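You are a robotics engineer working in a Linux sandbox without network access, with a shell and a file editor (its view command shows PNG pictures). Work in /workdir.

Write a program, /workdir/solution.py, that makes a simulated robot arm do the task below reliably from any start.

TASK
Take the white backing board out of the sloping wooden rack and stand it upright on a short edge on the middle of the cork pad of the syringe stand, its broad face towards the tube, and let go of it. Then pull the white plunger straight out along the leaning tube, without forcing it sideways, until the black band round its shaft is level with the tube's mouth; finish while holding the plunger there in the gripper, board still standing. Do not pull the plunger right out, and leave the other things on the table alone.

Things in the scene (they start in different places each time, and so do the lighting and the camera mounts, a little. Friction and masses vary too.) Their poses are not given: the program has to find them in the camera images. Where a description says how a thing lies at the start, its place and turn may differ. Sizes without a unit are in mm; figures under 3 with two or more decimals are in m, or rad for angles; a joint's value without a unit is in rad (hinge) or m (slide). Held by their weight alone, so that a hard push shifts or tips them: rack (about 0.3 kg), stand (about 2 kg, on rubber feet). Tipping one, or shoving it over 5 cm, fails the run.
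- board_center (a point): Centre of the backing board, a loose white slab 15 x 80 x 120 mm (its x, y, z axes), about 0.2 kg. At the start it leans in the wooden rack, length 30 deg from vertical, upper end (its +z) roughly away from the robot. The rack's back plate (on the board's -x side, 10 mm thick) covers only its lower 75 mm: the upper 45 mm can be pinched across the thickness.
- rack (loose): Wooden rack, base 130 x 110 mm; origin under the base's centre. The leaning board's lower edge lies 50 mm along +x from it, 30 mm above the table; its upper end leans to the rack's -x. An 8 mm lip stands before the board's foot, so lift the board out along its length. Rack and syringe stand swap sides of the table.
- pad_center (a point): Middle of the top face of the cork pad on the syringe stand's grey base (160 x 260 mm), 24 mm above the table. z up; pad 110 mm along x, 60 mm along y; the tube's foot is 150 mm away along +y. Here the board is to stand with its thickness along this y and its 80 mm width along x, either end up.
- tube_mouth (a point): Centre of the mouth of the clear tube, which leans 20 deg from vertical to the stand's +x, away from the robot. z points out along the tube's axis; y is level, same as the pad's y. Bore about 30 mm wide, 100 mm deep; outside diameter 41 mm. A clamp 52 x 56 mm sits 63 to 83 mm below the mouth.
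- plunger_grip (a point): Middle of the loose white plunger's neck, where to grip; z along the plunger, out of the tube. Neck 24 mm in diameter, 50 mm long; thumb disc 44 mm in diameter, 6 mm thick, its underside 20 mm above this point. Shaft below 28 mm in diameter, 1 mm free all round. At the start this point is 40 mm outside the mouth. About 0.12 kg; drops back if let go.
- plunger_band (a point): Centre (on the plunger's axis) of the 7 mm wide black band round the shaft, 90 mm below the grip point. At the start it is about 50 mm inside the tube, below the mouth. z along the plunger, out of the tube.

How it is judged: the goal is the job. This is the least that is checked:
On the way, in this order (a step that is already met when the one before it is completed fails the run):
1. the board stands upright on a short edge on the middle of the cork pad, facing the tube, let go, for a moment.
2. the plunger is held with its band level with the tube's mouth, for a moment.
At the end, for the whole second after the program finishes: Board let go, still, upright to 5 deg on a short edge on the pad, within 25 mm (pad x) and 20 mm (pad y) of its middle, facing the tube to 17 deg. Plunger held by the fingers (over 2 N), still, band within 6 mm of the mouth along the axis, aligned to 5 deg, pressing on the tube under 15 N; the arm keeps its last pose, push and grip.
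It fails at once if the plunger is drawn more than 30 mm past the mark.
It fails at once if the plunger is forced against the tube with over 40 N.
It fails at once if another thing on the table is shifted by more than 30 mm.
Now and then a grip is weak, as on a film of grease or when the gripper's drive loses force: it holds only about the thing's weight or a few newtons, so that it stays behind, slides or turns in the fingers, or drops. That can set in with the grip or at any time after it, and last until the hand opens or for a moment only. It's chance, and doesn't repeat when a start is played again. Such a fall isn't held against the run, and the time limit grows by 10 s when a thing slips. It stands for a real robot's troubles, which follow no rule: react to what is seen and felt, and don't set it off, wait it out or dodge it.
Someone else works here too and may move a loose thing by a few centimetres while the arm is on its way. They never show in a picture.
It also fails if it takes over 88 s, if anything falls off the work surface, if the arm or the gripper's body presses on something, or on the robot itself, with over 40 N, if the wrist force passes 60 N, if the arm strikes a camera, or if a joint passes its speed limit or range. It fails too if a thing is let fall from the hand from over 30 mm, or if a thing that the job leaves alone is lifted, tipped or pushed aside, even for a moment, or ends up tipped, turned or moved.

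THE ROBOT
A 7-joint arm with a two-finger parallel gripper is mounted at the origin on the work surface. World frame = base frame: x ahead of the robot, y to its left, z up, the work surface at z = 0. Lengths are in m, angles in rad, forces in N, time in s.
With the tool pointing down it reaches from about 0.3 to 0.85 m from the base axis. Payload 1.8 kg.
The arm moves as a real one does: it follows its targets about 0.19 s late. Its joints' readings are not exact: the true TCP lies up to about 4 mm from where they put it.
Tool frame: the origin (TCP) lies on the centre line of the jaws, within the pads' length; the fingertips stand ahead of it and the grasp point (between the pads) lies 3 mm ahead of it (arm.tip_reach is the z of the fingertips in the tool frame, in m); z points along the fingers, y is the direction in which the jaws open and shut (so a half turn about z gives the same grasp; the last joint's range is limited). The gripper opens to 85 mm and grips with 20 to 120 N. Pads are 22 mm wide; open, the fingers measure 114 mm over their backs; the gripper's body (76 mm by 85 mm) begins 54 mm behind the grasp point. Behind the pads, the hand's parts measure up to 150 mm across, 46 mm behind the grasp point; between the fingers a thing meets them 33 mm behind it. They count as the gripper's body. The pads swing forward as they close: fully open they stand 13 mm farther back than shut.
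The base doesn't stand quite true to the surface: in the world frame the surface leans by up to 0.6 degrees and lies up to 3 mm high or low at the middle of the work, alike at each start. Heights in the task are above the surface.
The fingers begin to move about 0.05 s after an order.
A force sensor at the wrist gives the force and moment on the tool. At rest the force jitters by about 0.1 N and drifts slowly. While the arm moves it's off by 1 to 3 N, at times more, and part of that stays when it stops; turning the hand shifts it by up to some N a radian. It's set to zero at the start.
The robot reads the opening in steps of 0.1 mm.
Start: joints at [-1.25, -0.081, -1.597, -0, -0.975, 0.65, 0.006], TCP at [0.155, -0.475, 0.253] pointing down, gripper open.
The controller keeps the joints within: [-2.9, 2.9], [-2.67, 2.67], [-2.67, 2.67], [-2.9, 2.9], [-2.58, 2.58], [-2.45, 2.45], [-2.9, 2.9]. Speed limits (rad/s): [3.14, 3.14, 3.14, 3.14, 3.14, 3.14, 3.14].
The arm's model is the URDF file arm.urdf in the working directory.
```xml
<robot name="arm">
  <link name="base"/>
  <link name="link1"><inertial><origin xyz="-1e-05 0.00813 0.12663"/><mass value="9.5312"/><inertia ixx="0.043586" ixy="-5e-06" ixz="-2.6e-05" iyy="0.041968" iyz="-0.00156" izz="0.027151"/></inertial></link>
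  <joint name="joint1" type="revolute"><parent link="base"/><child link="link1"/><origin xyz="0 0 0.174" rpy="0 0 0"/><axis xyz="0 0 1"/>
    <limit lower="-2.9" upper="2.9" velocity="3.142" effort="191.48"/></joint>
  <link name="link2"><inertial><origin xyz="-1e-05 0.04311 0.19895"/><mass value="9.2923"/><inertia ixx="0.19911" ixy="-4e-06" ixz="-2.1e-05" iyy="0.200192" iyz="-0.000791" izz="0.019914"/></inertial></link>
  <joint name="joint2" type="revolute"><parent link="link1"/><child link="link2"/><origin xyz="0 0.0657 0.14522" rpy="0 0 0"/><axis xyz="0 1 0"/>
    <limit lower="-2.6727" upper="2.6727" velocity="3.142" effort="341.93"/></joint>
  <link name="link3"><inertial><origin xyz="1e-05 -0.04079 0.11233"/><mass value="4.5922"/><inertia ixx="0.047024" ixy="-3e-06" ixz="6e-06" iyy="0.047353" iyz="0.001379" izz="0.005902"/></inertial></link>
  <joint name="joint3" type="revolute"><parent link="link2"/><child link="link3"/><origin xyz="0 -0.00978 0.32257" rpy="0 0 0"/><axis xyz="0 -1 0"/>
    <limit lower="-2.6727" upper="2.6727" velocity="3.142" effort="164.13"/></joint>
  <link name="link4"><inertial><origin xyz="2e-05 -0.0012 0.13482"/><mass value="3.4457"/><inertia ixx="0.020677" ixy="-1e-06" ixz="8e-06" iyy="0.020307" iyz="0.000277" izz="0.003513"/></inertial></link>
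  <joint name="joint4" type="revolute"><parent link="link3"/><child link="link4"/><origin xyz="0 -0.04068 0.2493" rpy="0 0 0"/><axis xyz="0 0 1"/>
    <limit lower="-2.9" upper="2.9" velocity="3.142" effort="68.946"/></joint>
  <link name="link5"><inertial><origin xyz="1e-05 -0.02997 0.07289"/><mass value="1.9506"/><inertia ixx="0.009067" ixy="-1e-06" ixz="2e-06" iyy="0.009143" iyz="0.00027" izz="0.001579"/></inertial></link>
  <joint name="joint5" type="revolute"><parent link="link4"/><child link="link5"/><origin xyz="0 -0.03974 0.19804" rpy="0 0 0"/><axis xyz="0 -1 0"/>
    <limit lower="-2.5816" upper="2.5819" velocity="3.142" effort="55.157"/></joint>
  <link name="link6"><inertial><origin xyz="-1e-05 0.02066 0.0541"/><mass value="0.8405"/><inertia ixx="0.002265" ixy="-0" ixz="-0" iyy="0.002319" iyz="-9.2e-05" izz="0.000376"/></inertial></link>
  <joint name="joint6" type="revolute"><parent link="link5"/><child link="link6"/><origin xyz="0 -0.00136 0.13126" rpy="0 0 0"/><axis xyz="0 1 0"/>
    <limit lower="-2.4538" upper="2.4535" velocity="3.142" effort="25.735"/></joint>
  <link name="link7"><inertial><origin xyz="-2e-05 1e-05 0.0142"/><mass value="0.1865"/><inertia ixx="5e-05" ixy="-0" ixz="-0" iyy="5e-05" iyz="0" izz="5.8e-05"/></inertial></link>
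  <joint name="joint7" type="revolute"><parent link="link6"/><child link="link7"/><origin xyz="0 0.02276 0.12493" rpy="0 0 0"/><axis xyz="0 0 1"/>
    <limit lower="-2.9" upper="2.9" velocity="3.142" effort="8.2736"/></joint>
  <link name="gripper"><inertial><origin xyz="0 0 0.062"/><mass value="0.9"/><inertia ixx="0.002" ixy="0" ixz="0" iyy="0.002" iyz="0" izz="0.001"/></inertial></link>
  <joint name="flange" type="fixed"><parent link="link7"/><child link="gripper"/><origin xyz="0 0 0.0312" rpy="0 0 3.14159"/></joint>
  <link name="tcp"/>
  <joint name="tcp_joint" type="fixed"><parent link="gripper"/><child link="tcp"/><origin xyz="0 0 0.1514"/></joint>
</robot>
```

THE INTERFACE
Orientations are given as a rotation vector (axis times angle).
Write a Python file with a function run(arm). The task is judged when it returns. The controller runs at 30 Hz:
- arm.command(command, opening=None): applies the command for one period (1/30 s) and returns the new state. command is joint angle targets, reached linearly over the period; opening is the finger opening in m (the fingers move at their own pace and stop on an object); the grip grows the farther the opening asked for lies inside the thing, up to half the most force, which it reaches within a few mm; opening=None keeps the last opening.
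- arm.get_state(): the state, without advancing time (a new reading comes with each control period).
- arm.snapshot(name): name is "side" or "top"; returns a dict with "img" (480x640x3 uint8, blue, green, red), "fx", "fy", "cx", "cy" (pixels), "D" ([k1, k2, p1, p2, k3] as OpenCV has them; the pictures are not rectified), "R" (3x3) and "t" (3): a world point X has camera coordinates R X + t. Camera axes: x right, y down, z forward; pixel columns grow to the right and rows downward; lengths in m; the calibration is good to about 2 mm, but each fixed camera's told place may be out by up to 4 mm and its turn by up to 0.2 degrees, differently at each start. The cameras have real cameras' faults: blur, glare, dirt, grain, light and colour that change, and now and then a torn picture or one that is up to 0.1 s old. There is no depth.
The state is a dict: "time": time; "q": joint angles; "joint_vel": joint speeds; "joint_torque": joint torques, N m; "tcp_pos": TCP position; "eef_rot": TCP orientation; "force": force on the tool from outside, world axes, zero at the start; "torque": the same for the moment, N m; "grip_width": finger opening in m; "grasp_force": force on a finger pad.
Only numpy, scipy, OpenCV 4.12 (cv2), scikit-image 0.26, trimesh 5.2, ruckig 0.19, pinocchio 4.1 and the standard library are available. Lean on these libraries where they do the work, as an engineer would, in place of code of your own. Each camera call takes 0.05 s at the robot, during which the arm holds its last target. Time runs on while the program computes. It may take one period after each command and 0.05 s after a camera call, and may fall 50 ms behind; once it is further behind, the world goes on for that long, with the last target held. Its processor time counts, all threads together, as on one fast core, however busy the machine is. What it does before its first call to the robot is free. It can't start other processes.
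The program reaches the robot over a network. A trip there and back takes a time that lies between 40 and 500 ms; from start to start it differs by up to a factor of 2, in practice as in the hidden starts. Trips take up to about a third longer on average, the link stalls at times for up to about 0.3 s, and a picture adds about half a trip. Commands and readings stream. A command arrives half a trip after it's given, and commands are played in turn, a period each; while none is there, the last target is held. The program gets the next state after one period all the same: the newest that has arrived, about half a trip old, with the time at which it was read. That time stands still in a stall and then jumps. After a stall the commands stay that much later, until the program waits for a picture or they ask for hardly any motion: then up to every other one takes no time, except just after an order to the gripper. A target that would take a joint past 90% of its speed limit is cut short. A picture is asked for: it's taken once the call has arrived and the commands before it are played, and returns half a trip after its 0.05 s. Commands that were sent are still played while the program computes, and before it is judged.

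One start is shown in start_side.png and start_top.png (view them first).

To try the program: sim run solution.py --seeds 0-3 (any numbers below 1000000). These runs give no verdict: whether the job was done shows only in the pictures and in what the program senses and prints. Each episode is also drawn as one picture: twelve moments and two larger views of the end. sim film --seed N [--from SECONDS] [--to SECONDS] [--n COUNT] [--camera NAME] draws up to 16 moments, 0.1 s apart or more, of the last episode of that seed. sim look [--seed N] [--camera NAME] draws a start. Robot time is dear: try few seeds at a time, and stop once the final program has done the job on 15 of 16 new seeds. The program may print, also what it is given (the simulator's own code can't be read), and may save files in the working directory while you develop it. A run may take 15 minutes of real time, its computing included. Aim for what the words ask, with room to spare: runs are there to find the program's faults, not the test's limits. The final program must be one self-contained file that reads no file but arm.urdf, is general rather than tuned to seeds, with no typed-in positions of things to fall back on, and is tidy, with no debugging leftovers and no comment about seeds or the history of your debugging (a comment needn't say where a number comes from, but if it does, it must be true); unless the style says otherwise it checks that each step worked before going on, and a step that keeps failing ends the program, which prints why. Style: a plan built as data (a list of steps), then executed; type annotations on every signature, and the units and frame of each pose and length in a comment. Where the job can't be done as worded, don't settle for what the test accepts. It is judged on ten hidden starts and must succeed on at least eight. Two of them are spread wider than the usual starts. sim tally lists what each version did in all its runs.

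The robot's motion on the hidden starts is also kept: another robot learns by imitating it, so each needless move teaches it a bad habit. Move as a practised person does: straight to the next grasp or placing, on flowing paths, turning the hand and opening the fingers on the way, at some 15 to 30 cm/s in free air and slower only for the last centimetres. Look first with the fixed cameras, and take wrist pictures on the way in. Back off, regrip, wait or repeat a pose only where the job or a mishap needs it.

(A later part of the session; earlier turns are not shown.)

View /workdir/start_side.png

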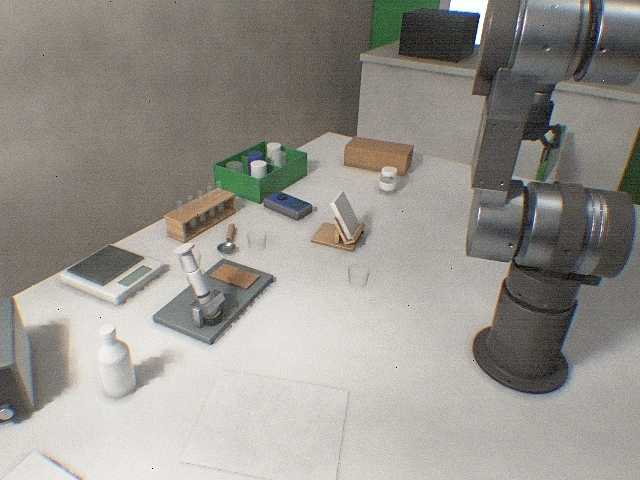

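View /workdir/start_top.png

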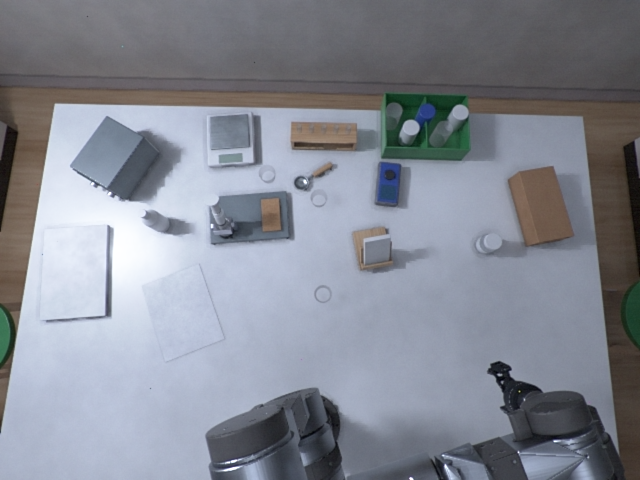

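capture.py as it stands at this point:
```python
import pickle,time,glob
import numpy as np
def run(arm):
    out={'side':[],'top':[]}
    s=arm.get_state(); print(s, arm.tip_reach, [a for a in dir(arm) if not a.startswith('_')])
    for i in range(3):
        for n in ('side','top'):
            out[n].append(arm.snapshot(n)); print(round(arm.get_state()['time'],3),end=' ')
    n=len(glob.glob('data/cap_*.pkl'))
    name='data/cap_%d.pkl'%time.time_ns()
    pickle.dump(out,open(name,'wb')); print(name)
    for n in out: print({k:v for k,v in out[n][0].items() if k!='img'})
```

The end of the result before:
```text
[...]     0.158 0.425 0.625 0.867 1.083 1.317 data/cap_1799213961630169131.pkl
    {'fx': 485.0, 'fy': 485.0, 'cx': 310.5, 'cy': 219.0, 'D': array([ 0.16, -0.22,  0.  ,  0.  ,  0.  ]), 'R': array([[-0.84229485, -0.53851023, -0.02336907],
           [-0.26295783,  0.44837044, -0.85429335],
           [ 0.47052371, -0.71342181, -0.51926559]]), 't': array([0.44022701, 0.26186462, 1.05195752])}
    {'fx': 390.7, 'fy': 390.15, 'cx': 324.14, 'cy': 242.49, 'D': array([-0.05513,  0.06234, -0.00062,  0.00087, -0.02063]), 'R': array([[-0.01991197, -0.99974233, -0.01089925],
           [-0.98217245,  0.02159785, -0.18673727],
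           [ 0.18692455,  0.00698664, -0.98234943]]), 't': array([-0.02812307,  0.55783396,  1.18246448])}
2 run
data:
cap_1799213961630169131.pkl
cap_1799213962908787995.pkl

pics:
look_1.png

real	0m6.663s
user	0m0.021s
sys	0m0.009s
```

```bash
cd /workdir; mv data/cap_1799213962908787995.pkl data/s0.pkl; mv data/cap_1799213961630169131.pkl data/s1.pkl
cat > capture.py <<'E'
import pickle,time
def run(arm):
    out={'side':[],'top':[]}
    for i in range(2):
        for n in ('side','top'):
            out[n].append(arm.snapshot(n))
    name='data/cap_%d.pkl'%time.time_ns()
    pickle.dump(out,open(name,'wb')); print(name, arm.get_state()['time'], arm.get_state()['tcp_pos'])
E
sim run capture.py --seeds 2-19 > /tmp/cap.log; python - <<'E'
import re,os
t=open('/tmp/cap.log').read()
for s,n,r in re.findall(r'seed (\d+):.*?(data/cap_\d+.pkl)([^\n]*)',t,re.S): os.rename(n,f'data/s{s}.pkl'); print(s,r)
import pickle,cv2,numpy as np
for cam,(y0,y1,x0,x1) in (('top',(130,330,160,480)),('side',(140,380,120,440))):
    T=[]
    for s in range(20):
        d=pickle.load(open(f'data/s{s}.pkl','rb'))
        im=cv2.resize(d[cam][0]['img'][y0:y1,x0:x1],None,fx=1.5,fy=1.5); cv2.putText(im,str(s),(5,20),0,.7,(0,0,255),2);T.append(im)
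    cv2.imwrite(f'/tmp/{cam}.png',cv2.vconcat([cv2.hconcat(T[i:i+4]) for i in range(0,20,4)]))
E
ls pics
```

View /tmp/top.png

View /tmp/side.png

```text
2  0.9167 [ 0.153494   -0.4695918   0.24420337]
3  0.85 [ 0.15342245 -0.46938273  0.24391045]
4  0.8167 [ 0.15340457 -0.46931812  0.24383031]
5  0.85 [ 0.1534231  -0.46938232  0.24391259]
6  0.725 [ 0.15350165 -0.46964502  0.24427054]
7  0.6083 [ 0.15340696 -0.46929742  0.24380903]
8  0.7417 [ 0.15349746 -0.46961359  0.24423433]
9  0.85 [ 0.15342196 -0.46938363  0.24391031]
10  0.7833 [ 0.15344125 -0.46941459  0.24396878]
11  0.575 [ 0.15346326 -0.46951915  0.24410804]
12  0.775 [ 0.15345406 -0.46945779  0.24402842]
13  0.6583 [ 0.15341546 -0.46934818  0.24386495]
14  0.6667 [ 0.15342941 -0.46939858  0.24393049]
15  0.9583 [ 0.15345731 -0.46949348  0.24407106]
16  0.6667 [ 0.1534282  -0.46939782  0.24393075]
17  0.825 [ 0.15340476 -0.46931907  0.24382814]
18  0.7583 [ 0.15348089 -0.46954477  0.24414447]
19  0.7167 [ 0.15349943 -0.46963998  0.244261  ]
look_1.png
```

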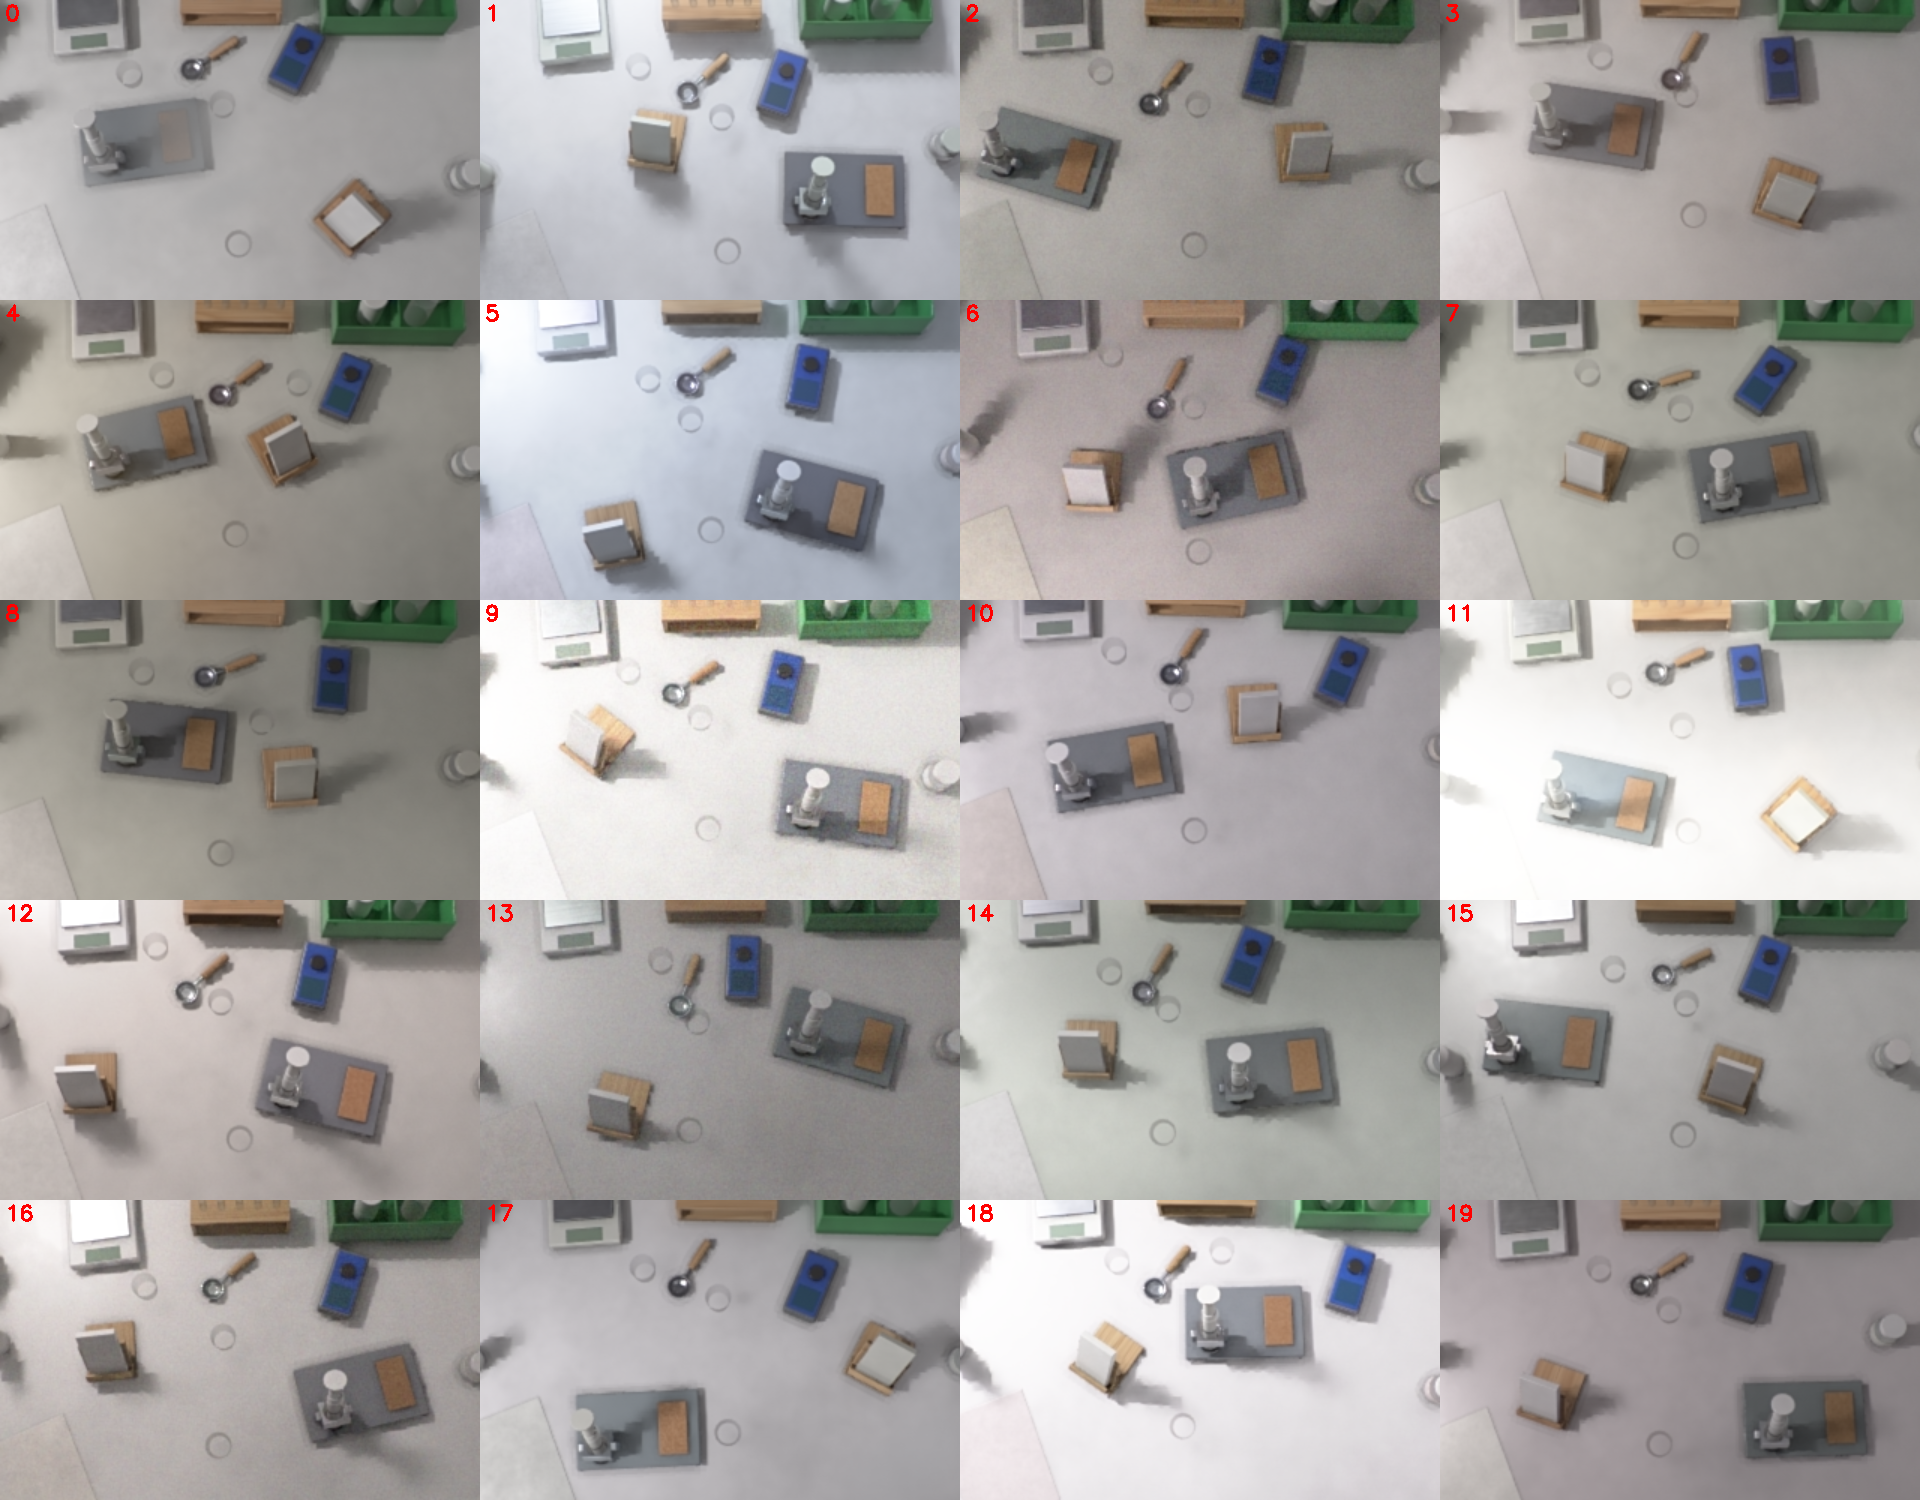

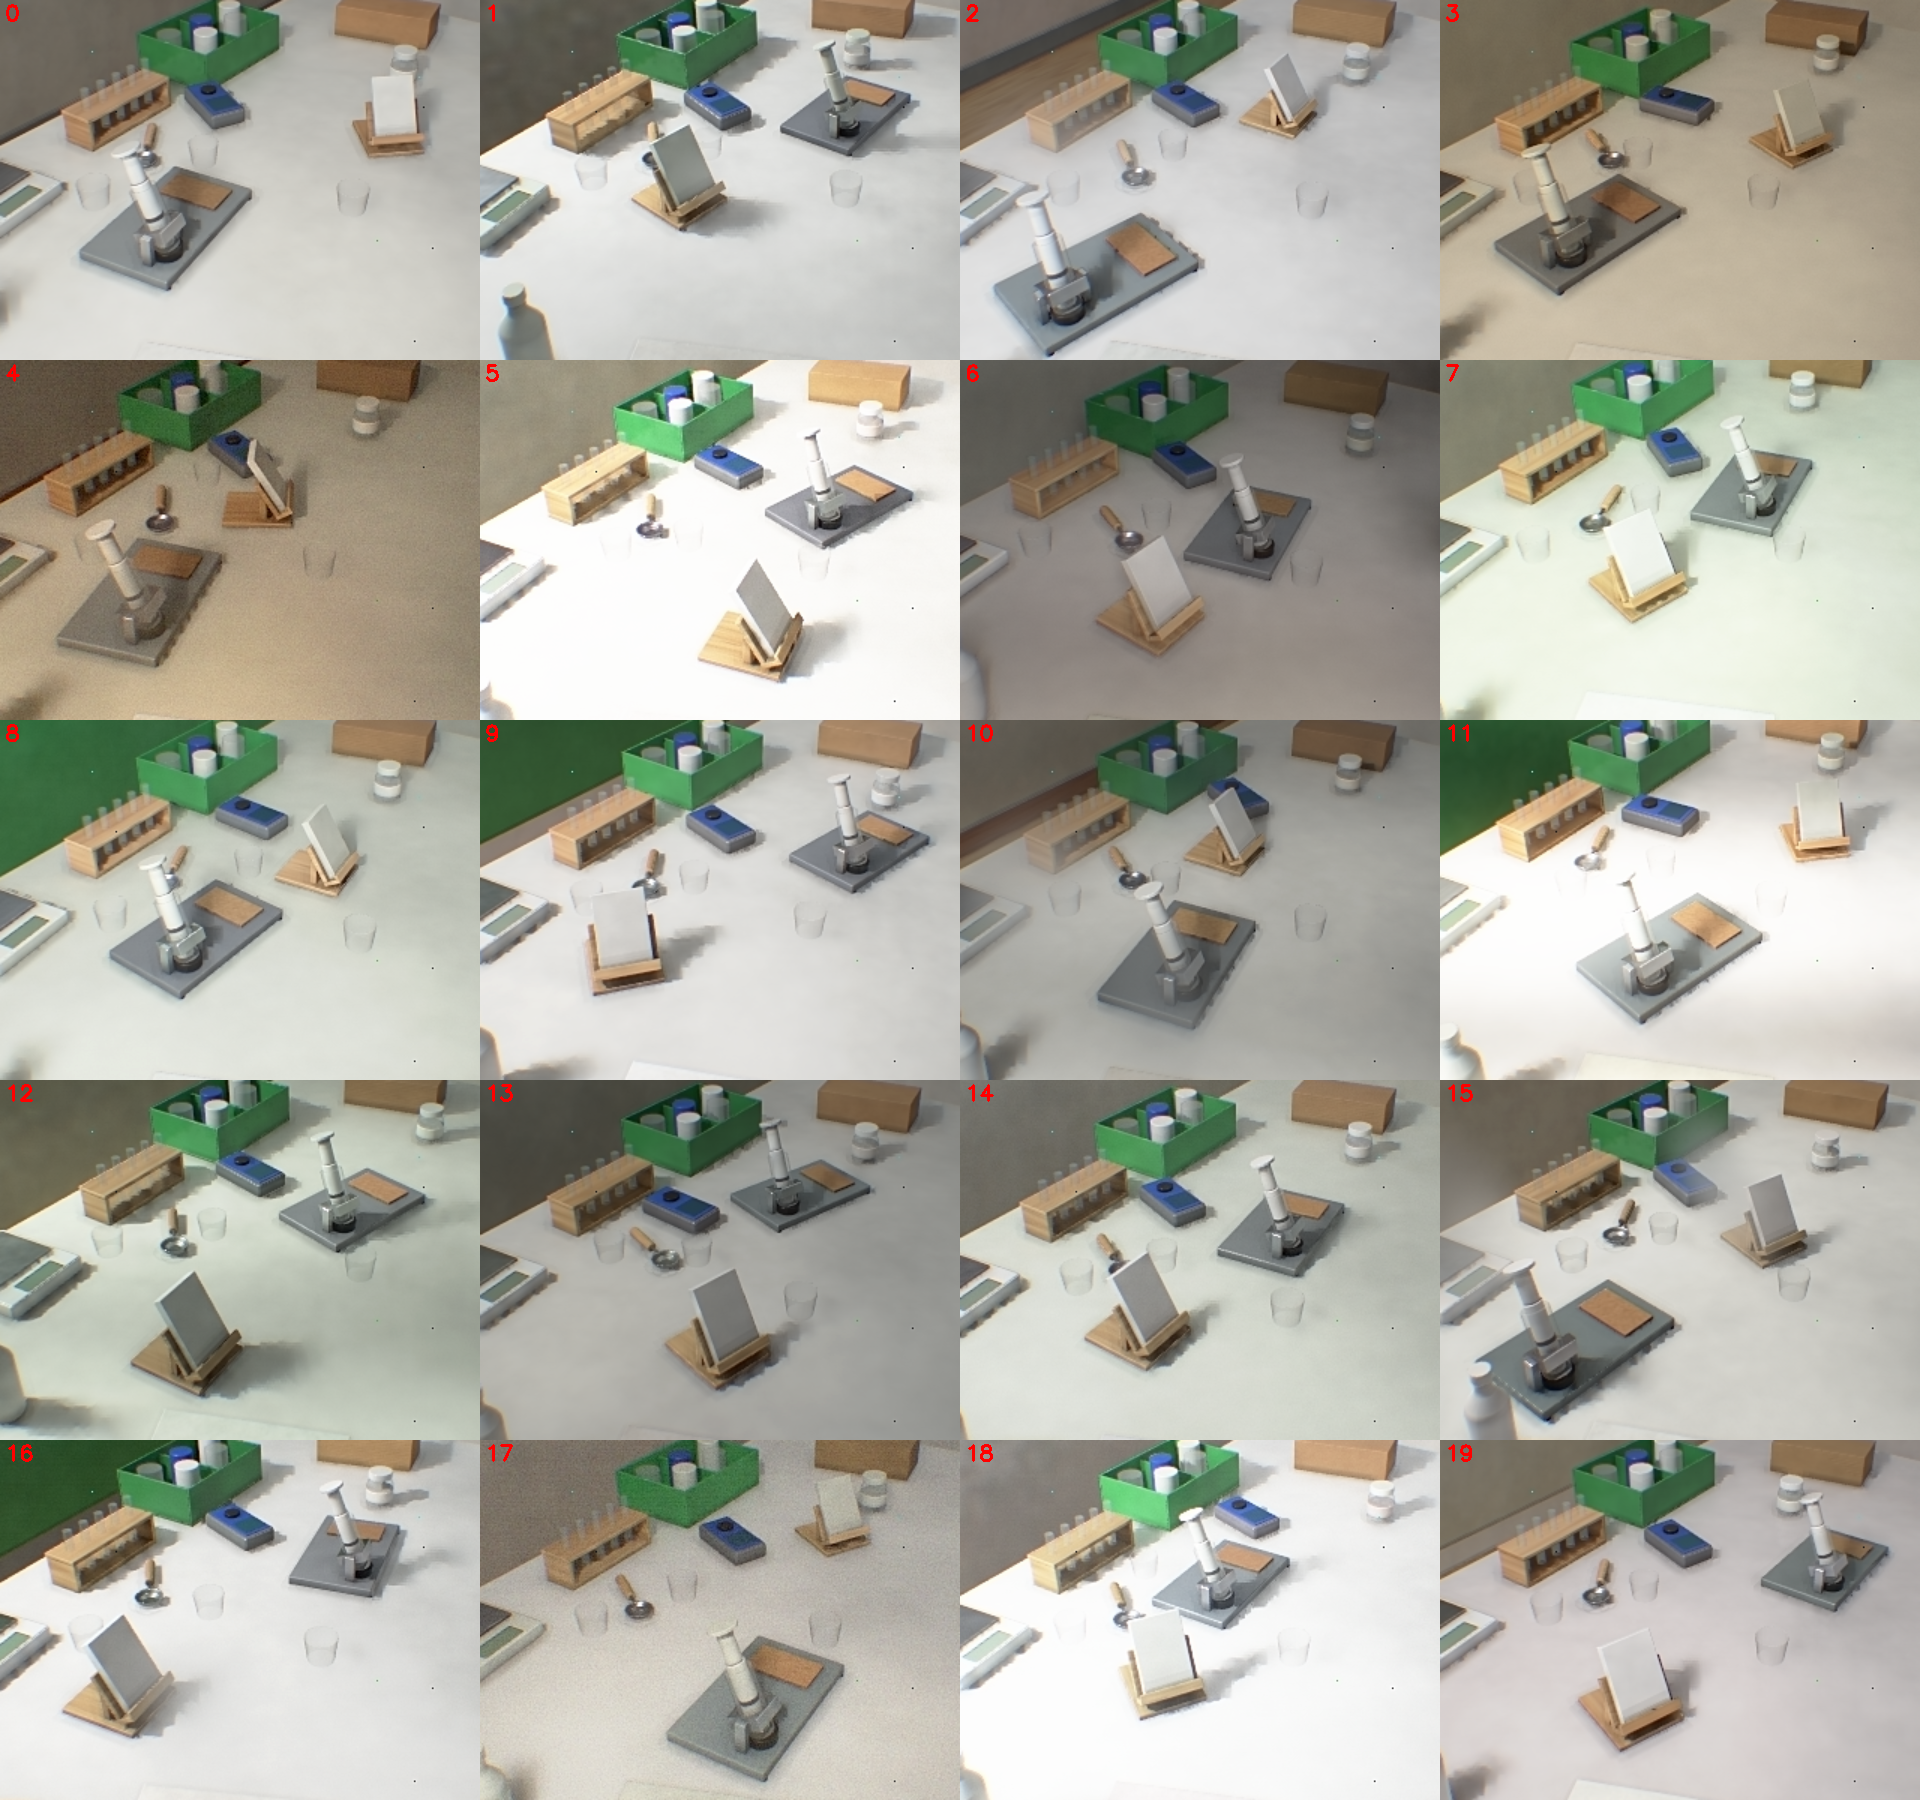

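```bash
cd /workdir; cat > /tmp/z.py <<'E'
import pickle,cv2,numpy as np
def crop(s,cam,cx,cy,h=60,k=7):
    d=pickle.load(open(f'data/s{s}.pkl','rb'))
    im=np.mean([x['img'] for x in d[cam]],0).astype(np.uint8)
    return cv2.resize(im[cy-h:cy+h,cx-h:cx+h],None,fx=k,fy=k,interpolation=cv2.INTER_CUBIC)
a=[crop(5,'side',300,315,50,6),crop(12,'side',245,310,50,6),crop(19,'side',250,308,50,6)]
b=[crop(9,'side',220,288,50,6),crop(4,'side',295,222,50,6),crop(7,'top',262,240,25,12)]
c=[crop(2,'side',190,315,60,5),crop(15,'side',200,312,60,5),crop(12,'top',372,255,50,6)]
cv2.imwrite('/tmp/z.png',cv2.vconcat([cv2.hconcat(x) for x in (a,b,c)]))
E
python /tmp/z.py
```

View /tmp/z.png

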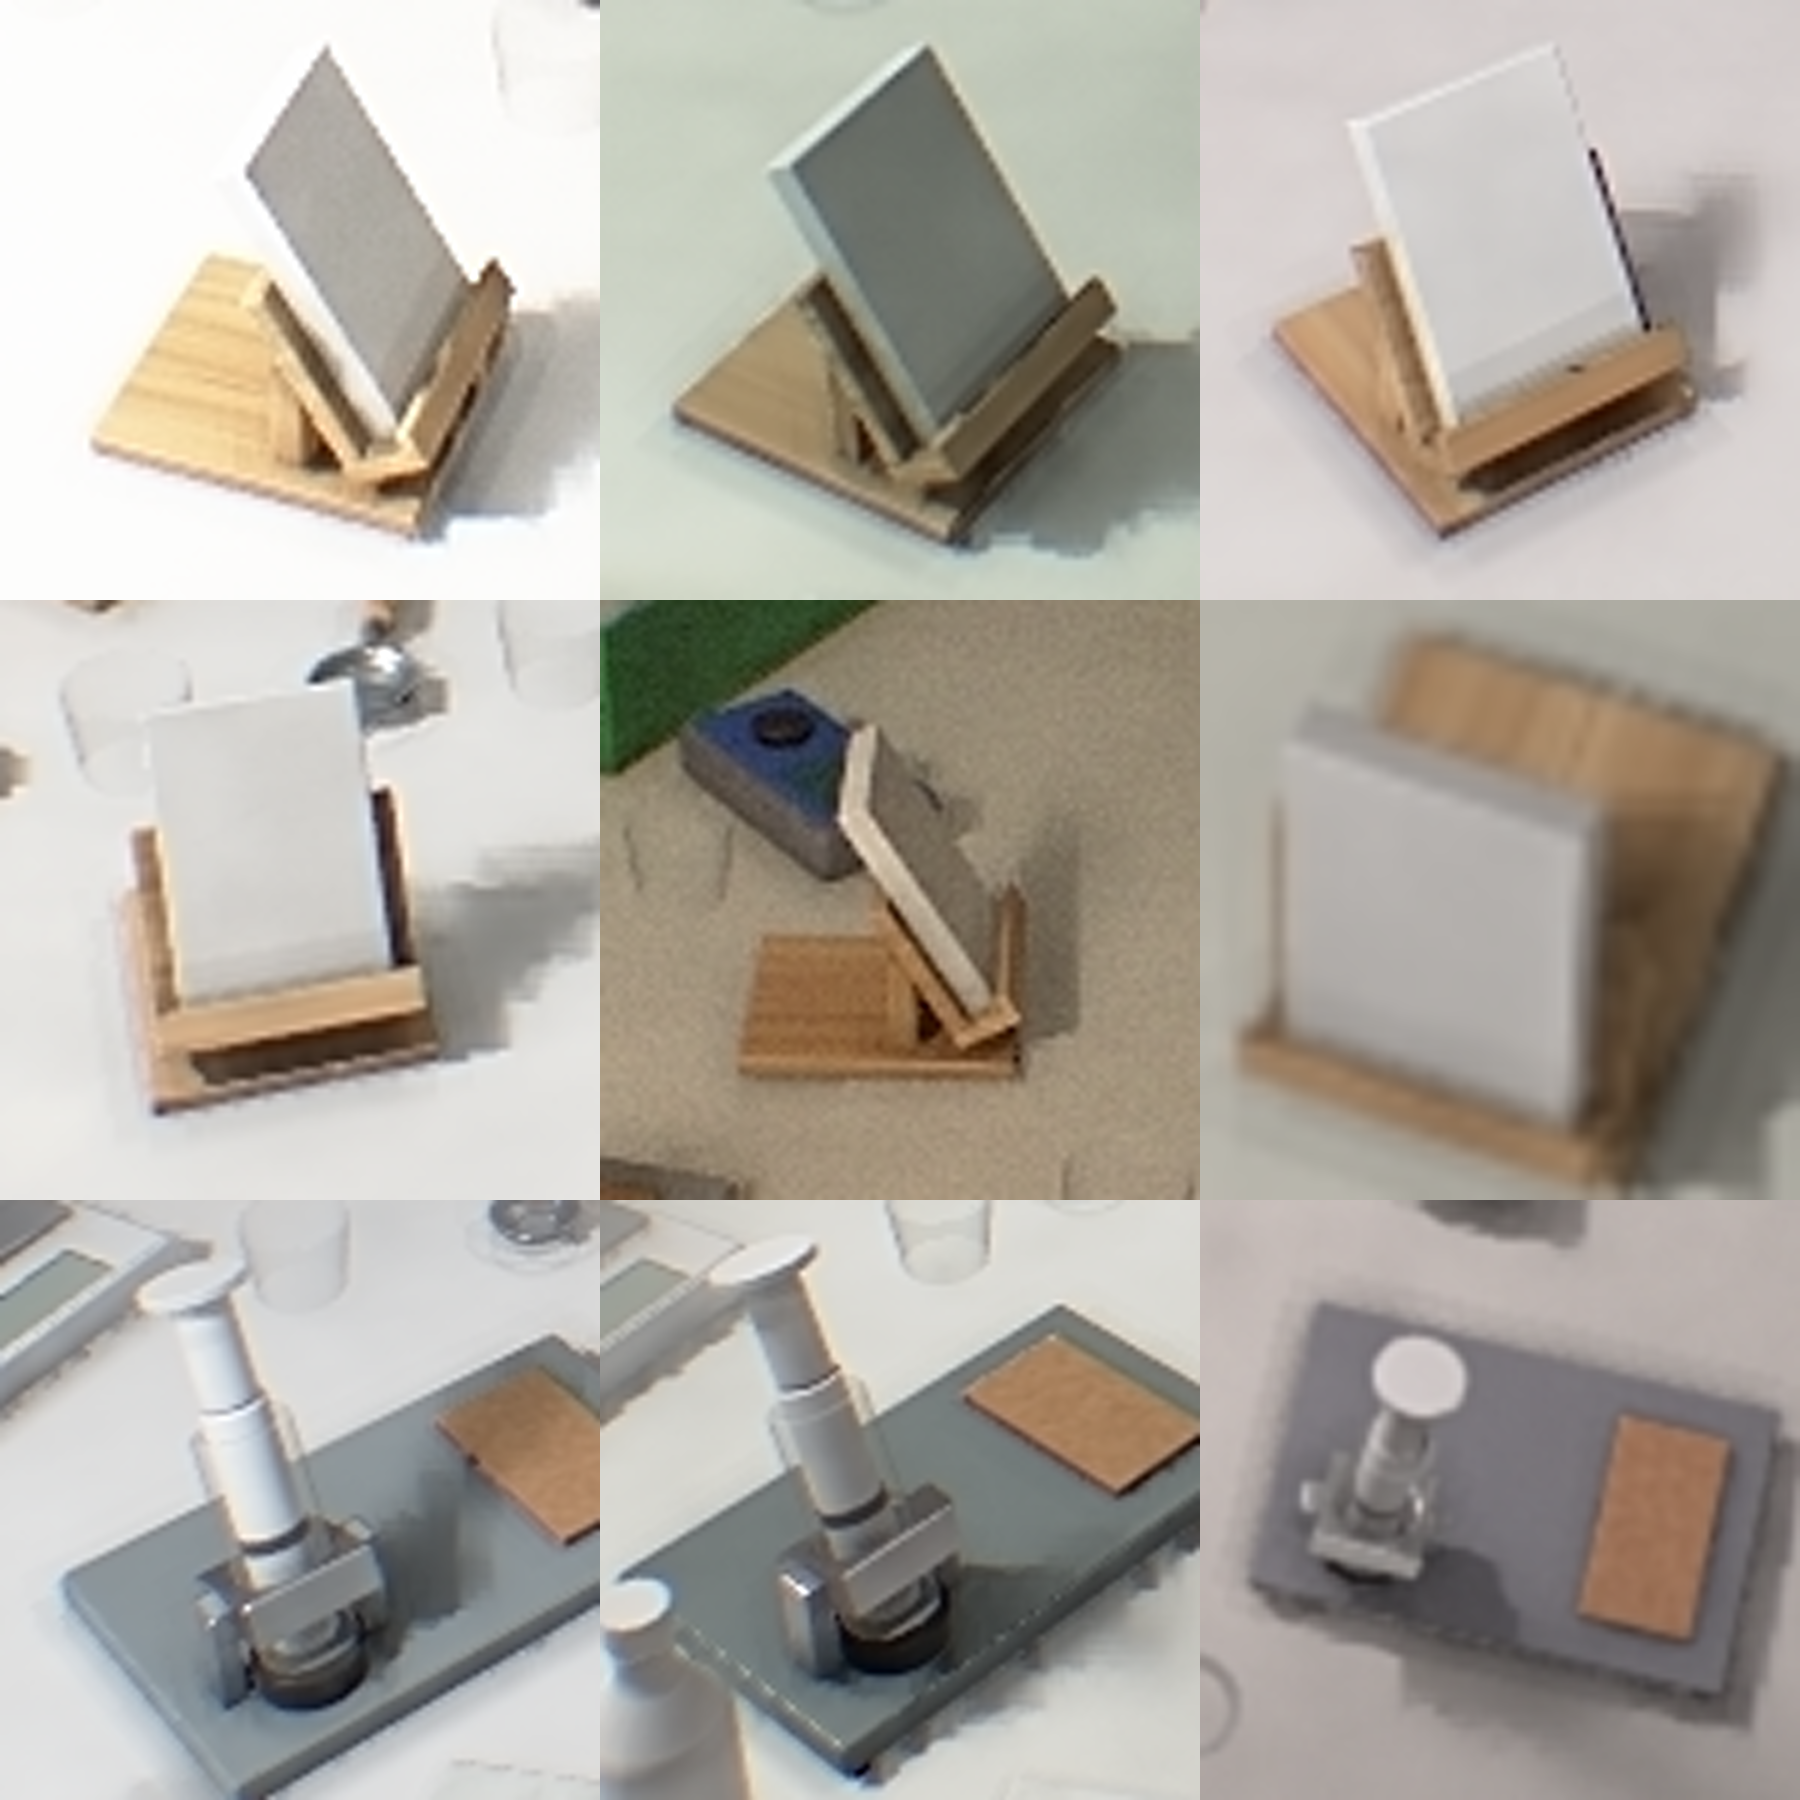

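```bash
cd /workdir; mkdir -p dev; cat > dev/vision.py <<'E'
from __future__ import annotations
from dataclasses import dataclass, field
from typing import Any, Callable, Sequence
import cv2
import numpy as np
from scipy.spatial.transform import Rotation
Array = np.ndarray
cv2.setNumThreads(1)

def frame(pos: Sequence[float] = (0, 0, 0), yaw: float = 0.0, pitch: float = 0.0) -> Array:
    pose = np.eye(4)
    pose[:3, :3] = Rotation.from_euler("ZY", [yaw, pitch]).as_matrix()
    pose[:3, 3] = pos
    return pose

def apply(pose, pts): return pts @ pose[:3, :3].T + pose[:3, 3]
def yaw_of(pose): return float(np.arctan2(-pose[0, 1], pose[1, 1]))

@dataclass
class Solid:
    pose: Array
    outline: Array
    height: float
    tone: str
    smooth: bool = False

def box(pose, size, tone):
    return Solid(pose, np.array([[1, 1], [-1, 1], [-1, -1], [1, -1]]) * np.array(size[:2]) / 2, size[2], tone)

def rod(axis, low, high, diameter, tone):
    a = np.linspace(0, 2 * np.pi, 16, endpoint=False)
    return Solid(axis @ frame((0, 0, (low + high) / 2)), np.c_[np.cos(a), np.sin(a)] * diameter / 2, high - low, tone, True)

class Model:
    def __init__(self, solids, step=0.007):
        self.solids=solids
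        edges, planes, starts = [], [], []
        for k, s in enumerate(solids):
            n = len(s.outline)
            top = apply(s.pose, np.c_[s.outline, np.full(n, s.height / 2)])
            up = s.pose[:3, 2]
            low = top - s.height * up
            out = np.cross(np.roll(top, -1, 0) - top, up)
            out /= np.linalg.norm(out, axis=1, keepdims=True)
            starts.append(len(planes))
            planes += [(*v, v @ p) for v, p in [*zip(out, top), (up, top[0]), (-up, low[0])]]
            for i in range(n):
                j = (i + 1) % n
                for a, b, n1, n2, smooth in ((top[i], top[j], out[i], up, False), (low[i], low[j], out[i], -up, False), (low[i], top[i], out[i], out[i - 1], s.smooth)):
                    length = np.linalg.norm(b - a)
                    count = max(1, round(length / step))
                    edges += [(*(a + (b - a) * (m + 0.5) / count), *((b - a) / length), *n1, *n2, smooth, k) for m in range(count)]
        e = np.array(edges)
        self.points, self.tangents, self.n1, self.n2 = e[:, 0:3], e[:, 3:6], e[:, 6:9], e[:, 9:12]
        self.smooth, self.part = e[:, 12] > 0, e[:, 13].astype(int)
        self.planes, self.starts = np.array(planes), np.array(starts)
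        self.tones = np.array([s.tone for s in solids])

    def cast(self, eye, targets):
        """share of the way from eye to each target at which the ray enters each solid (inf: misses)."""
        rate = (targets - eye) @ self.planes[:, :3].T
        with np.errstate(divide="ignore", invalid="ignore"):
            at = (self.planes[:, 3] - self.planes[:, :3] @ eye) / rate
        enter = np.maximum.reduceat(np.where(rate < 0, at, -np.inf), self.starts, axis=1)
        leave = np.minimum.reduceat(np.where(rate >= 0, at, np.inf), self.starts, axis=1)
        return np.where(enter < leave, enter, np.inf)

    def visible(self, eye):
        rays = eye - self.points
        f1, f2 = (rays * self.n1).sum(1) > 0, (rays * self.n2).sum(1) > 0
        idx = np.flatnonzero(np.where(self.smooth, f1 ^ f2, f1 | f2))
        idx = idx[self.cast(eye, self.points[idx]).min(1) > 0.9995]
        return idx[self.tones[self.part[idx]] != "blind"]

class View:
    def __init__(self, shot):
        self.img = shot["img"]
        self.K = np.array([[shot["fx"], 0, shot["cx"]], [0, shot["fy"], shot["cy"]], [0, 0, 1]])
        self.D, self.R, self.t = np.array(shot["D"], float), np.array(shot["R"]), np.array(shot["t"])
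        self.eye = -self.R.T @ self.t
        self.colour = np.sqrt(cv2.GaussianBlur(self.img.astype(np.float32), (0, 0), 0.6) + 10)
        self.shift = np.zeros(2)
    def project(self, pts):
        c = pts @ self.R.T + self.t
        x, y = c[..., 0] / c[..., 2], c[..., 1] / c[..., 2]
        k1, k2, p1, p2, k3 = self.D
        r = x * x + y * y
        g = 1 + r * (k1 + r * (k2 + r * k3))
        u = x * g + 2 * p1 * x * y + p2 * (r + 2 * x * x)
        v = y * g + 2 * p2 * x * y + p1 * (r + 2 * y * y)
        return np.stack([u * self.K[0, 0] + self.K[0, 2], v * self.K[1, 1] + self.K[1, 2]], -1) + self.shift

def sample(img, px):
    return cv2.remap(img, px.astype(np.float32), None, cv2.INTER_LINEAR, borderMode=cv2.BORDER_REPLICATE)

def find_edges(view, pts, tangents, reach):
    px = view.project(pts)
    along = view.project(pts + 0.001 * tangents) - px
    along /= np.linalg.norm(along, axis=1, keepdims=True)
    normal = along[:, ::-1] * [1, -1]
    offs = np.arange(-reach - 1, reach + 1.01, 0.5)
    line = px[:, None] + offs[None, :, None] * normal[:, None]
    prof = sum(sample(view.colour, line + k * along[:, None]) for k in (-1, 0, 1)) / 3
    grad = np.linalg.norm(prof[:, 2:] - prof[:, :-2], axis=2)
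    mid = grad[:, 1:-1]
    offs = offs[2:-2]
    peak = (mid >= grad[:, :-2]) & (mid > grad[:, 2:])
    merit = peak * mid / (mid + 0.5) * np.exp(-0.5 * (offs / (0.6 * reach)) ** 2)
    i, rows = merit.argmax(1), np.arange(len(px))
    a, b, c = grad[rows, i], grad[rows, i + 1], grad[rows, i + 2]
    off = offs[i] + 0.25 * np.clip((a - c) / np.minimum(a - 2 * b + c, -1e-6), -1, 1)
    return px, normal, off, peak[rows, i] * b**2 / (b**2 + 0.3**2)

def draw(view, model, pose, k=5, half=None, im=None):
    idx = model.visible(apply(np.linalg.inv(pose), view.eye))
    px = view.project(apply(pose, model.points[idx]))
    c = ((px.min(0)+px.max(0))/2).astype(int); half=half or 70
    pad=cv2.copyMakeBorder(view.img,200,200,200,200,0)
    im = cv2.resize(pad[200+c[1]-half:200+c[1]+half, 200+c[0]-half:200+c[0]+half], None, fx=k, fy=k, interpolation=cv2.INTER_CUBIC)
    for p in px: cv2.circle(im, tuple(np.round((p - c + half + .5) * k - .5).astype(int)), 1, (0, 0, 255), -1)
    return im
E
cat > dev/measure.py <<'E'
import sys,pickle; sys.path.insert(0,'dev')
from vision import *
from scipy.optimize import least_squares
import scipy.sparse as sp
S0=dict(bx=0,by=.075,btop=.020,blow=.005,fx=-.03,fy=.15,mz=.125,padt=.004)
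def stand(p):
    mouth=frame((p['fx']+(p['mz']-.02)*np.tan(np.radians(20)),p['fy'],p['mz']),pitch=np.radians(20))
    return Model([box(frame((p['bx'],p['by'],(p['btop']+p['blow'])/2)),(.16,.26,p['btop']-p['blow']),'grey'),
      box(frame((0,0,.022)),(.11,.06,.004),'wood'),
      rod(mouth,.06,.066,.044,'white'),rod(mouth,.01,.06,.024,'white'),rod(mouth,-.0465,.01,.028,'white'),rod(mouth,-.0535,-.0465,.028,'black'),
      box(mouth@frame((0,0,-.073)),(.052,.056,.02),'grey'), rod(mouth,-.115,-.083,.05,'blind'),box(mouth@frame((0,0,-.09)),(.02,.08,.05),'blind')])
R0=dict(bt=.01,w=.1,lipx=.0105,lipt=.006,liph=.008,led=.008,foot=0,x0=.05)
def rack(p):
    f=frame((p['x0'],0,.03),pitch=np.radians(-30))@frame((p['foot'],0,0))
    return Model([box(frame((0,0,p['bt']/2)),(.13,.11,p['bt']),'wood'),
      box(f@frame((0,0,.06)),(.015,.08,.12),'white'),
      box(f@frame((-.0125,0,(.075-p['led'])/2)),(.01,p['w'],.075+p['led']),'wood'),
      box(f@frame((p['lipx']+p['lipt']/2,0,(p['liph']-p['led'])/2)),(p['lipt'],p['w'],p['liph']+p['led']),'wood'),
      box(f@frame((0,0,-p['led']/2)),(.022,p['w'],p['led']),'blind'),box(frame((.012,0,.025)),(.012,.09,.04),'blind')])
def load(s):
    d=pickle.load(open(f'data/s{s}.pkl','rb')); return [View(d[c][0]) for c in ('side','top')]
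def ground(v,px,z):
    n=cv2.undistortPoints(np.array([[px]],float),v.K,v.D)[0,0]; r=v.R.T@[*n,1]; return v.eye+r*(z-v.eye[2])/r[2]
if __name__=='__main__':
    # rough hand-picked pad centres / rack centres from the montage (top camera)
    def tp(s,x,y): return (160+(x-480*(s%4))/1.5,130+(y-300*(s//4))/1.5)
    T=[]
    for s,pad,yaw,rk,ry in ((12,(357,1094),-.2,(90,1086),0),(8,(199,743),-.07,(290,775),.03),(2,(1077,166),-.3,(1302,152),0.03)):
        V=load(s); P=ground(V[1],tp(s,*pad),.024);P[2]=0; Q=ground(V[1],tp(s,*rk),.01);Q[2]=0
        print(P,Q)
        T.append(cv2.hconcat([draw(v,stand(S0),frame(P,yaw),4,65) for v in V]+[draw(v,rack(R0),frame(Q,ry+np.pi),5,52) for v in V]))
    cv2.imwrite('/tmp/z.png',cv2.vconcat(T))
E
python dev/measure.py
```

View /tmp/z.png

```text
[ 0.50716872 -0.28713126  0.        ] [0.52278915 0.28547311 0.        ]
[0.6136163  0.04309597 0.        ] [ 0.55132089 -0.15491098  0.        ]
[0.56668386 0.22635645 0.        ] [ 0.60994161 -0.26366602  0.        ]
```

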